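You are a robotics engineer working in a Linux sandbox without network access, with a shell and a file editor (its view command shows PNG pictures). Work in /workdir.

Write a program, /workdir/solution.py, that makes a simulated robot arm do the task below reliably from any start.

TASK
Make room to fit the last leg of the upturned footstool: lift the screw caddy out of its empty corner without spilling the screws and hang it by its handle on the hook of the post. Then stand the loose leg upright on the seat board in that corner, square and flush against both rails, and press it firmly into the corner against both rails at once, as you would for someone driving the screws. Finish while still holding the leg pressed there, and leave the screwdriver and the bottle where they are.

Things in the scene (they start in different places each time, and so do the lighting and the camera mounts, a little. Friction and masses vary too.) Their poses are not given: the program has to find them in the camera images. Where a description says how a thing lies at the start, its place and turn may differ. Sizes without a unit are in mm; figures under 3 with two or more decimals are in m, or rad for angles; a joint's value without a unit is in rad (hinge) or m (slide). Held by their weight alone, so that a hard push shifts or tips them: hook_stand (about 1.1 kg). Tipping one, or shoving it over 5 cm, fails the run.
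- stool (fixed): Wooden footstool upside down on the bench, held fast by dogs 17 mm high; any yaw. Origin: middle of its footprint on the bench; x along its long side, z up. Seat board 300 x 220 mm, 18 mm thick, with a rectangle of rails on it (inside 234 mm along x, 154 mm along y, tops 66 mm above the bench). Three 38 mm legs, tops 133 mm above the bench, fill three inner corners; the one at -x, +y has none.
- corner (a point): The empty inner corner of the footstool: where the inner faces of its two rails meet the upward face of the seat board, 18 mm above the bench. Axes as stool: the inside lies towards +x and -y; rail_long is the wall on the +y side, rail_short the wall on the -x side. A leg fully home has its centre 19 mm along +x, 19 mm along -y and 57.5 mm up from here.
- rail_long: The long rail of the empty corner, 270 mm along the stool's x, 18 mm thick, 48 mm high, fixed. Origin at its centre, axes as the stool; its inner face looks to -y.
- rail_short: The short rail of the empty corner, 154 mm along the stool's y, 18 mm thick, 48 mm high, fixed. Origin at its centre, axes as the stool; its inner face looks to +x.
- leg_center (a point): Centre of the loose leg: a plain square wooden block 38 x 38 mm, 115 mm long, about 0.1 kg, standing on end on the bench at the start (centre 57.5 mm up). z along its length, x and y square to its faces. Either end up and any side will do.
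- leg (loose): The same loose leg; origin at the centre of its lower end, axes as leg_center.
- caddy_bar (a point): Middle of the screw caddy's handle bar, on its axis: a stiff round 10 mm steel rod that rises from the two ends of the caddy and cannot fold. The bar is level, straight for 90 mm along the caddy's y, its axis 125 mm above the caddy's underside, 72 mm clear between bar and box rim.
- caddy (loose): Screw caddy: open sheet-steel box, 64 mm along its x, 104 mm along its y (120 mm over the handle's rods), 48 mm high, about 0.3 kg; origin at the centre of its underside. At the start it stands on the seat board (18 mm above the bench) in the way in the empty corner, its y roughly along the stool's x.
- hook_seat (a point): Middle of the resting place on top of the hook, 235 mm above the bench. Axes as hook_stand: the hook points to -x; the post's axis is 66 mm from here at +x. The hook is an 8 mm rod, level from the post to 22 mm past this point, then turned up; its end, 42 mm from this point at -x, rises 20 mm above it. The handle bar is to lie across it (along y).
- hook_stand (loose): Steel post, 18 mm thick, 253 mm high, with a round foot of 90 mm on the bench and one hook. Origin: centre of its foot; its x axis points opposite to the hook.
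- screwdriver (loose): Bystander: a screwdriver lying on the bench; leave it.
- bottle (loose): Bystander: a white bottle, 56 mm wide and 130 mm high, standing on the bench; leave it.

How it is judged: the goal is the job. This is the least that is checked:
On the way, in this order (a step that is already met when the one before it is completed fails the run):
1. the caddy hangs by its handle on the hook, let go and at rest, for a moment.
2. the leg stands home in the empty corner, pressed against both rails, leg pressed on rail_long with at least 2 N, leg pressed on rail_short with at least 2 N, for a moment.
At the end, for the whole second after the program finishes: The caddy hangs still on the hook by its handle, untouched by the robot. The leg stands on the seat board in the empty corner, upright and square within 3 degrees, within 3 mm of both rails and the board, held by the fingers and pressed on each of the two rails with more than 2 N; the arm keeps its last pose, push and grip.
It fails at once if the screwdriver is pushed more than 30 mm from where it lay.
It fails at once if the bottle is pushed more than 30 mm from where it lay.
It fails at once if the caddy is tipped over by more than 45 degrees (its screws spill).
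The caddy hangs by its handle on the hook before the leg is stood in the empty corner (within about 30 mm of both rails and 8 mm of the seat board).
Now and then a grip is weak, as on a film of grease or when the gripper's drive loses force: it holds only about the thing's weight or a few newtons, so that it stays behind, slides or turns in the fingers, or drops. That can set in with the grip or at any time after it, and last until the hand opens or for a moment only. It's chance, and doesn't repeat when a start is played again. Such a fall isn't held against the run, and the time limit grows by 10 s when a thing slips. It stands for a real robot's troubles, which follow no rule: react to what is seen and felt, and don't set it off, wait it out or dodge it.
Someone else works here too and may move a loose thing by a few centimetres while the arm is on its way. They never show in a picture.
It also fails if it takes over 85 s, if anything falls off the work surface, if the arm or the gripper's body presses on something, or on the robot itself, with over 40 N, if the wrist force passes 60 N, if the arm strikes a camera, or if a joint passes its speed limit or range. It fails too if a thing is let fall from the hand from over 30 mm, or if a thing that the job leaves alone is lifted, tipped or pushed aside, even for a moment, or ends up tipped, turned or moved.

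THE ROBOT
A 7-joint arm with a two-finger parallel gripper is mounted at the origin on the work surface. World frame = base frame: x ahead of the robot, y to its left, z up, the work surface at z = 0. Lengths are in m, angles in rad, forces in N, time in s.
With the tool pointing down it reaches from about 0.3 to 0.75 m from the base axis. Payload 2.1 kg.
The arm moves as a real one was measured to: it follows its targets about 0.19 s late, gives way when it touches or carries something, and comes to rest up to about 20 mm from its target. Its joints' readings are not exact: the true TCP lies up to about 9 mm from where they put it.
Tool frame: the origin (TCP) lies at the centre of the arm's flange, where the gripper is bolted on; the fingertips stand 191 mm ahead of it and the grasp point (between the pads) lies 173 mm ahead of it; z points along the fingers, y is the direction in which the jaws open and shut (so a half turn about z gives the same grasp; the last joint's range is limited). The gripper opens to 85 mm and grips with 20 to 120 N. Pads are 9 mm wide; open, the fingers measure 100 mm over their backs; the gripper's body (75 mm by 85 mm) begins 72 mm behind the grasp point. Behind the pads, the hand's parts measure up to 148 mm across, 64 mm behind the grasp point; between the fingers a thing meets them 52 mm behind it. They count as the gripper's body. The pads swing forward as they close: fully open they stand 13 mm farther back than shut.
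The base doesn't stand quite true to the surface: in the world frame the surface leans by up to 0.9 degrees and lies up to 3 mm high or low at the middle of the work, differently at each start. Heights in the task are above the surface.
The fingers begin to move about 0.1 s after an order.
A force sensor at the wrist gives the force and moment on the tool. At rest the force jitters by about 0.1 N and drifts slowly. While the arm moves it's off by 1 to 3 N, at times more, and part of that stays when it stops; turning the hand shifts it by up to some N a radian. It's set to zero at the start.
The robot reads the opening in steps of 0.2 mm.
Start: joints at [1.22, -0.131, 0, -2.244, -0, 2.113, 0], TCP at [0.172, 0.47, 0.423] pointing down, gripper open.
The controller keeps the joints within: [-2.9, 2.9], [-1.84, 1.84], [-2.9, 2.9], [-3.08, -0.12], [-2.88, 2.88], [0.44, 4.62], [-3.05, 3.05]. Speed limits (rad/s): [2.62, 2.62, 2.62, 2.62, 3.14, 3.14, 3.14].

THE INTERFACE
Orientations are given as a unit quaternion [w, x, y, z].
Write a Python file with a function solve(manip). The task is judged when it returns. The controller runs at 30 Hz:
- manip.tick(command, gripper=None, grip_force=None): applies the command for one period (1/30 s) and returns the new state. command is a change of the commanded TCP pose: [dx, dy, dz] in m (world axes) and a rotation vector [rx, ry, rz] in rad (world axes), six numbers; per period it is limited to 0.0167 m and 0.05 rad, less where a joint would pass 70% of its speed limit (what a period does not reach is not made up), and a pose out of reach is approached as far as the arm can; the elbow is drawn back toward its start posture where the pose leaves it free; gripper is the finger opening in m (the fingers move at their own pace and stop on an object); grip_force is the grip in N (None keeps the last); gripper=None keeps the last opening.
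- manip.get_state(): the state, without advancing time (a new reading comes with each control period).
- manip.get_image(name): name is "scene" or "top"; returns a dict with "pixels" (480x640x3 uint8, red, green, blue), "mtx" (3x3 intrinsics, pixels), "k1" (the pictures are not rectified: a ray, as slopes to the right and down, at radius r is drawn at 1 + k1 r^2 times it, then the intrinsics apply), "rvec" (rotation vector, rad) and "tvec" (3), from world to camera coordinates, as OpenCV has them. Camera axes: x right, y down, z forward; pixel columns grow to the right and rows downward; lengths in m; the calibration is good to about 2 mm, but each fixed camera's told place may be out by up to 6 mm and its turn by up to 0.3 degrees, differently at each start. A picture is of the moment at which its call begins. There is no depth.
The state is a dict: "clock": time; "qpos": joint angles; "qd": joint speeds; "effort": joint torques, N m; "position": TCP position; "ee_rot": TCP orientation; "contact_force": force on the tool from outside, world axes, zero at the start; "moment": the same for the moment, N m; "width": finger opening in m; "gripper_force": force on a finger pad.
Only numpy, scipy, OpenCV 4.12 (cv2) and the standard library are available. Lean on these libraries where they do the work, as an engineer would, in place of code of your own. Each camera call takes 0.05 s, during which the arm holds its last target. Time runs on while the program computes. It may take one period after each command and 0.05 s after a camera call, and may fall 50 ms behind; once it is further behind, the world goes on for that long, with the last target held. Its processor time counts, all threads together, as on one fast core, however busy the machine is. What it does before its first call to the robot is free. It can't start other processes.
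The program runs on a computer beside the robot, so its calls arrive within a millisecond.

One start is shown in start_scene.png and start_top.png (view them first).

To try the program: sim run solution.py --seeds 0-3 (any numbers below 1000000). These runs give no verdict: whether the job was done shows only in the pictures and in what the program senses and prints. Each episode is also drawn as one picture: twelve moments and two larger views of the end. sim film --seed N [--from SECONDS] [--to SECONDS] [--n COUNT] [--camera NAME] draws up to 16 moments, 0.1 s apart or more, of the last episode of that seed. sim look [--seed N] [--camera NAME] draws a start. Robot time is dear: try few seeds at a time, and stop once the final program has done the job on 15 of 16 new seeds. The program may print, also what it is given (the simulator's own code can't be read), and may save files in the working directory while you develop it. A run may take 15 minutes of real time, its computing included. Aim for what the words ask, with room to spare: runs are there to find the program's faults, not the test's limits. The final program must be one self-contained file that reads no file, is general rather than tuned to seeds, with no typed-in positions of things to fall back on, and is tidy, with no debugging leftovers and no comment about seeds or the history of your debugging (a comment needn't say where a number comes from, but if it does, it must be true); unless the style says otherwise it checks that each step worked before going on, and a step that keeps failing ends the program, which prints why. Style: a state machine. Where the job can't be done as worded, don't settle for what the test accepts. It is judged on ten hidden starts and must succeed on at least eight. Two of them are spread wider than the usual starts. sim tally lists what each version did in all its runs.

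View /workdir/start_scene.png

View /workdir/start_top.png

```bash
cd /workdir; ls -la; sim --help; sim run --help; sim look --help; sim film --help; nproc; python3 -c "import matplotlib"
```

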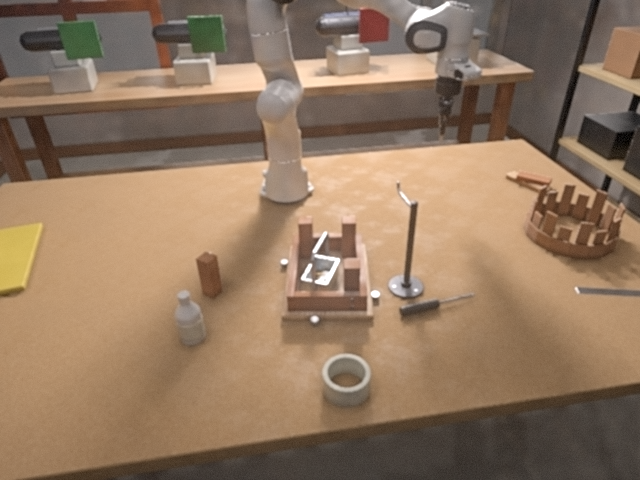

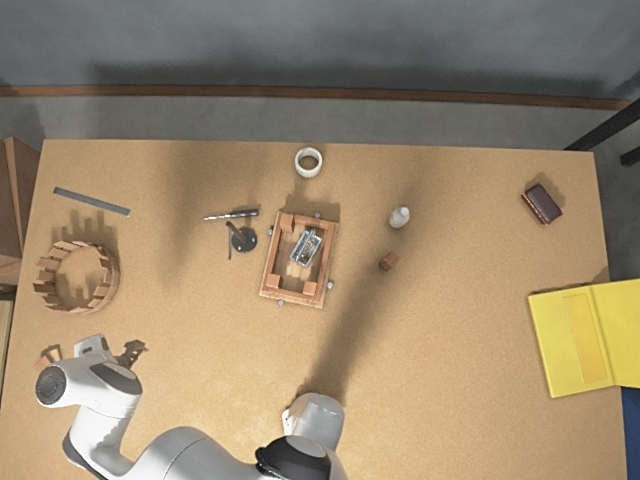

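```text
total 804
drwxr-xr-x  3 agent agent   4096 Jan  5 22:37 .
drwxr-xr-x 23 root  root    4096 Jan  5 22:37 ..
drwxr-xr-x  2 agent agent   4096 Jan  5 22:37 pics
-rw-r--r--  1 agent agent 407866 Jan  1  1970 start_scene.png
-rw-r--r--  1 agent agent 399485 Jan  1  1970 start_top.png
usage: sim [-h] {run,look,film,tally} ...

positional arguments:
  {run,look,film,tally}

options:
  -h, --help            show this help message and exit
usage: sim run [-h] [--seeds SEEDS] [--film] program

positional arguments:
  program

options:
  -h, --help     show this help message and exit
  --seeds SEEDS
  --film
usage: sim look [-h] [--seed SEED] [--camera CAMERA]

options:
  -h, --help       show this help message and exit
  --seed SEED
  --camera CAMERA
usage: sim film [-h] [--seed SEED] [--from START] [--to STOP] [--n N]
                [--camera CAMERA]

options:
  -h, --help       show this help message and exit
  --seed SEED
  --from START
  --to STOP
  --n N
  --camera CAMERA
4
Traceback (most recent call last):
  File "<string>", line 1, in <module>
    import matplotlib
ModuleNotFoundError: No module named 'matplotlib'
```

```bash
cd /workdir; mkdir -p data; cat > cap.py <<'E'
import numpy as np, pickle, time, os
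def solve(manip):
    d={n:[manip.get_image(n) for _ in range(3)] for n in ("scene","top")}
    d['state']=manip.get_state()
    print(d['state'])
    for n in ("scene","top"):
        print({k:v for k,v in d[n][0].items() if k!='pixels'})
    f='data/c%d.pkl'%time.time_ns()
    print(f, os.getcwd())
    pickle.dump(d,open(f,'wb'))
E
time sim run cap.py --seeds 0-3; ls data pics; time sim look --seed 5
```

```text
seed 0: ran (1.6 s)
  peaks (forces smoothed over 0.04 s; joint_speed as a share of its limit): {'wrist_N': 0.03, 'joint_speed': 0.0}
  printed:
    {'clock': 0.3, 'qpos': array([ 1.22005086e+00, -1.28353056e-01,  3.25594836e-05, -2.24486728e+00,
           -3.45173982e-05,  2.11267042e+00, -1.46515512e-05]), 'qd': array([-2.01163674e-04, -5.24094645e-04, -3.58456545e-04, -9.31817999e-05,
           -1.51475533e-04, -2.93137284e-05,  7.22826558e-04]), 'effort': array([-7.61611233e-02, -2.71177407e+01, -2.14047008e-01,  2.34487812e+01,
            6.84516673e-01,  2.47819675e+00, -2.01308429e-02]), 'position': array([0.17178741, 0.46957015, 0.42080626]), 'ee_rot': array([ 0.00111486,  0.81961338,  0.5729138 , -0.00156559]), 'contact_force': array([-0.08882462,  0.00052197, -0.04131934]), 'moment': array([ 0.00279311, -0.00180984,  0.00674812]), 'gripper_force': 0.0, 'width': 0.085466}
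    {'mtx': array([[470.33609019,   0.        , 320.00905418],
           [  0.        , 470.33609019, 240.79878124],
           [  0.        ,   0.        ,   1.        ]]), 'k1': 0.0024901451200942813, 'rvec': array([ 1.71466372,  1.53027862, -0.78075669]), 'tvec': array([-0.08803642, -0.19376293,  1.64522802])}
    {'mtx': array([[379.59587361,   0.        , 316.44504712],
           [  0.        , 379.59587361, 235.88175852],
           [  0.        ,   0.        ,   1.        ]]), 'k1': -0.05351476246076605, 'rvec': array([ 2.08118547, -2.13805642,  0.20901387]), 'tvec': array([0.01917129, 0.58984839, 1.1784464 ])}
    data/c1799188691497600564.pkl /workdir
seed 1: ran (1.6 s)
  peaks (forces smoothed over 0.04 s; joint_speed as a share of its limit): {'wrist_N': 0.03, 'joint_speed': 0.0}
  printed:
    {'clock': 0.3, 'qpos': array([ 1.21998907e+00, -1.28290772e-01,  3.12739810e-05, -2.24487052e+00,
           -2.65907709e-05,  2.11271646e+00,  1.63672392e-06]), 'qd': array([ 0.00068858,  0.00021512,  0.00054173,  0.0005561 ,  0.00039714,
            0.00039537, -0.00041032]), 'effort': array([-3.14928028e-01, -2.67854204e+01, -4.72932060e-01,  2.35453507e+01,
            6.82769694e-01,  2.50731945e+00, -1.19938939e-02]), 'position': array([0.17182   , 0.4695685 , 0.42077767]), 'ee_rot': array([ 0.00111756,  0.81963727,  0.57287959, -0.00157559]), 'contact_force': array([-0.12576848, -0.09868464, -0.02775619]), 'moment': array([-0.00440083, -0.00546511, -0.00412502]), 'gripper_force': 0.0, 'width': 0.085466}
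    {'mtx': array([[470.33609019,   0.        , 320.00905418],
           [  0.        , 470.33609019, 240.79878124],
           [  0.        ,   0.        ,   1.        ]]), 'k1': 0.0024901451200942813, 'rvec': array([ 1.71225933,  1.47511699, -0.7960879 ]), 'tvec': array([-0.11365536, -0.18122043,  1.63279608])}
    {'mtx': array([[379.59587361,   0.        , 316.44504712],
           [  0.        , 379.59587361, 235.88175852],
           [  0.        ,   0.        ,   1.        ]]), 'k1': -0.05351476246076605, 'rvec': array([ 2.06957345, -2.15702921,  0.20904704]), 'tvec': array([0.04346348, 0.58649341, 1.20203352])}
    data/c1799188691514279713.pkl /workdir
seed 2: ran (1.6 s)
  peaks (forces smoothed over 0.04 s; joint_speed as a share of its limit): {'wrist_N': 0.04, 'joint_speed': 0.0}
  printed:
    {'clock': 0.3, 'qpos': array([ 1.21990562e+00, -1.28390909e-01,  2.68868376e-05, -2.24488547e+00,
           -1.64161634e-05,  2.11267160e+00, -1.46198748e-05]), 'qd': array([ 4.02851536e-04, -4.77417497e-04, -8.27462316e-04, -4.05085754e-06,
           -3.42124891e-04,  2.98452706e-04, -3.26265585e-04]), 'effort': array([-2.69969060e-02, -2.72014843e+01, -1.52614909e-01,  2.34140111e+01,
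            6.74964993e-01,  2.46982271e+00, -1.93610483e-02]), 'position': array([0.17185495, 0.46953746, 0.42081695]), 'ee_rot': array([ 0.00110213,  0.8196593 ,  0.57284813, -0.00156177]), 'contact_force': array([ 0.07794993, -0.10693247,  0.01186094]), 'moment': array([ 0.00108178,  0.00436259, -0.00105114]), 'gripper_force': 0.0, 'width': 0.085466}
    {'mtx': array([[470.33609019,   0.        , 320.00905418],
           [  0.        , 470.33609019, 240.79878124],
           [  0.        ,   0.        ,   1.        ]]), 'k1': 0.0024901451200942813, 'rvec': array([ 1.72245204,  1.52869025, -0.80802502]), 'tvec': array([-0.06824906, -0.20814975,  1.65219291])}
    {'mtx': array([[379.59587361,   0.        , 316.44504712],
           [  0.        , 379.59587361, 235.88175852],
           [  0.        ,   0.        ,   1.        ]]), 'k1': -0.05351476246076605, 'rvec': array([ 1.99397968, -2.22162712,  0.22809592]), 'tvec': array([0.06726715, 0.58896407, 1.19908709])}
    data/c1799188691493696495.pkl /workdir
seed 3: ran (1.6 s)
  peaks (forces smoothed over 0.04 s; joint_speed as a share of its limit): {'wrist_N': 0.04, 'joint_speed': 0.0}
  printed:
    {'clock': 0.3, 'qpos': array([ 1.22002236e+00, -1.28390230e-01, -1.18699123e-05, -2.24485643e+00,
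           -1.25550597e-05,  2.11263070e+00, -1.89674542e-05]), 'qd': array([ 8.83954918e-05, -2.83172053e-04,  5.33633720e-04, -7.19469982e-04,
            1.19754119e-04, -1.14591547e-05,  8.23912714e-04]), 'effort': array([ 3.28926818e-01, -2.71573370e+01,  2.55213043e-01,  2.34333811e+01,
            6.86400821e-01,  2.47744730e+00, -1.48787776e-02]), 'position': array([0.17181928, 0.4695532 , 0.42082634]), 'ee_rot': array([ 0.00110239,  0.81963618,  0.57288118, -0.00156924]), 'contact_force': array([-0.03364112,  0.06518482, -0.0745811 ]), 'moment': array([ 0.00335223,  0.0014342 , -0.00351879]), 'gripper_force': 0.0, 'width': 0.085466}
    {'mtx': array([[470.33609019,   0.        , 320.00905418],
           [  0.        , 470.33609019, 240.79878124],
           [  0.        ,   0.        ,   1.        ]]), 'k1': 0.0024901451200942813, 'rvec': array([ 1.73335684,  1.53185048, -0.78665368]), 'tvec': array([-0.07476571, -0.21826206,  1.6473604 ])}
    {'mtx': array([[379.59587361,   0.        , 316.44504712],
           [  0.        , 379.59587361, 235.88175852],
           [  0.        ,   0.        ,   1.        ]]), 'k1': -0.05351476246076605, 'rvec': array([ 2.13746722, -2.0905283 ,  0.19235986]), 'tvec': array([0.01833239, 0.5679444 , 1.20598182])}
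    data/c1799188691483030615.pkl /workdir
4 run
data:
c1799188691483030615.pkl
c1799188691493696495.pkl
c1799188691497600564.pkl
c1799188691514279713.pkl

pics:
picture: /workdir/pics/look_1.png

real	0m4.397s
user	0m0.017s
sys	0m0.009s

real	0m1.481s
user	0m0.025s
sys	0m0.000s
```

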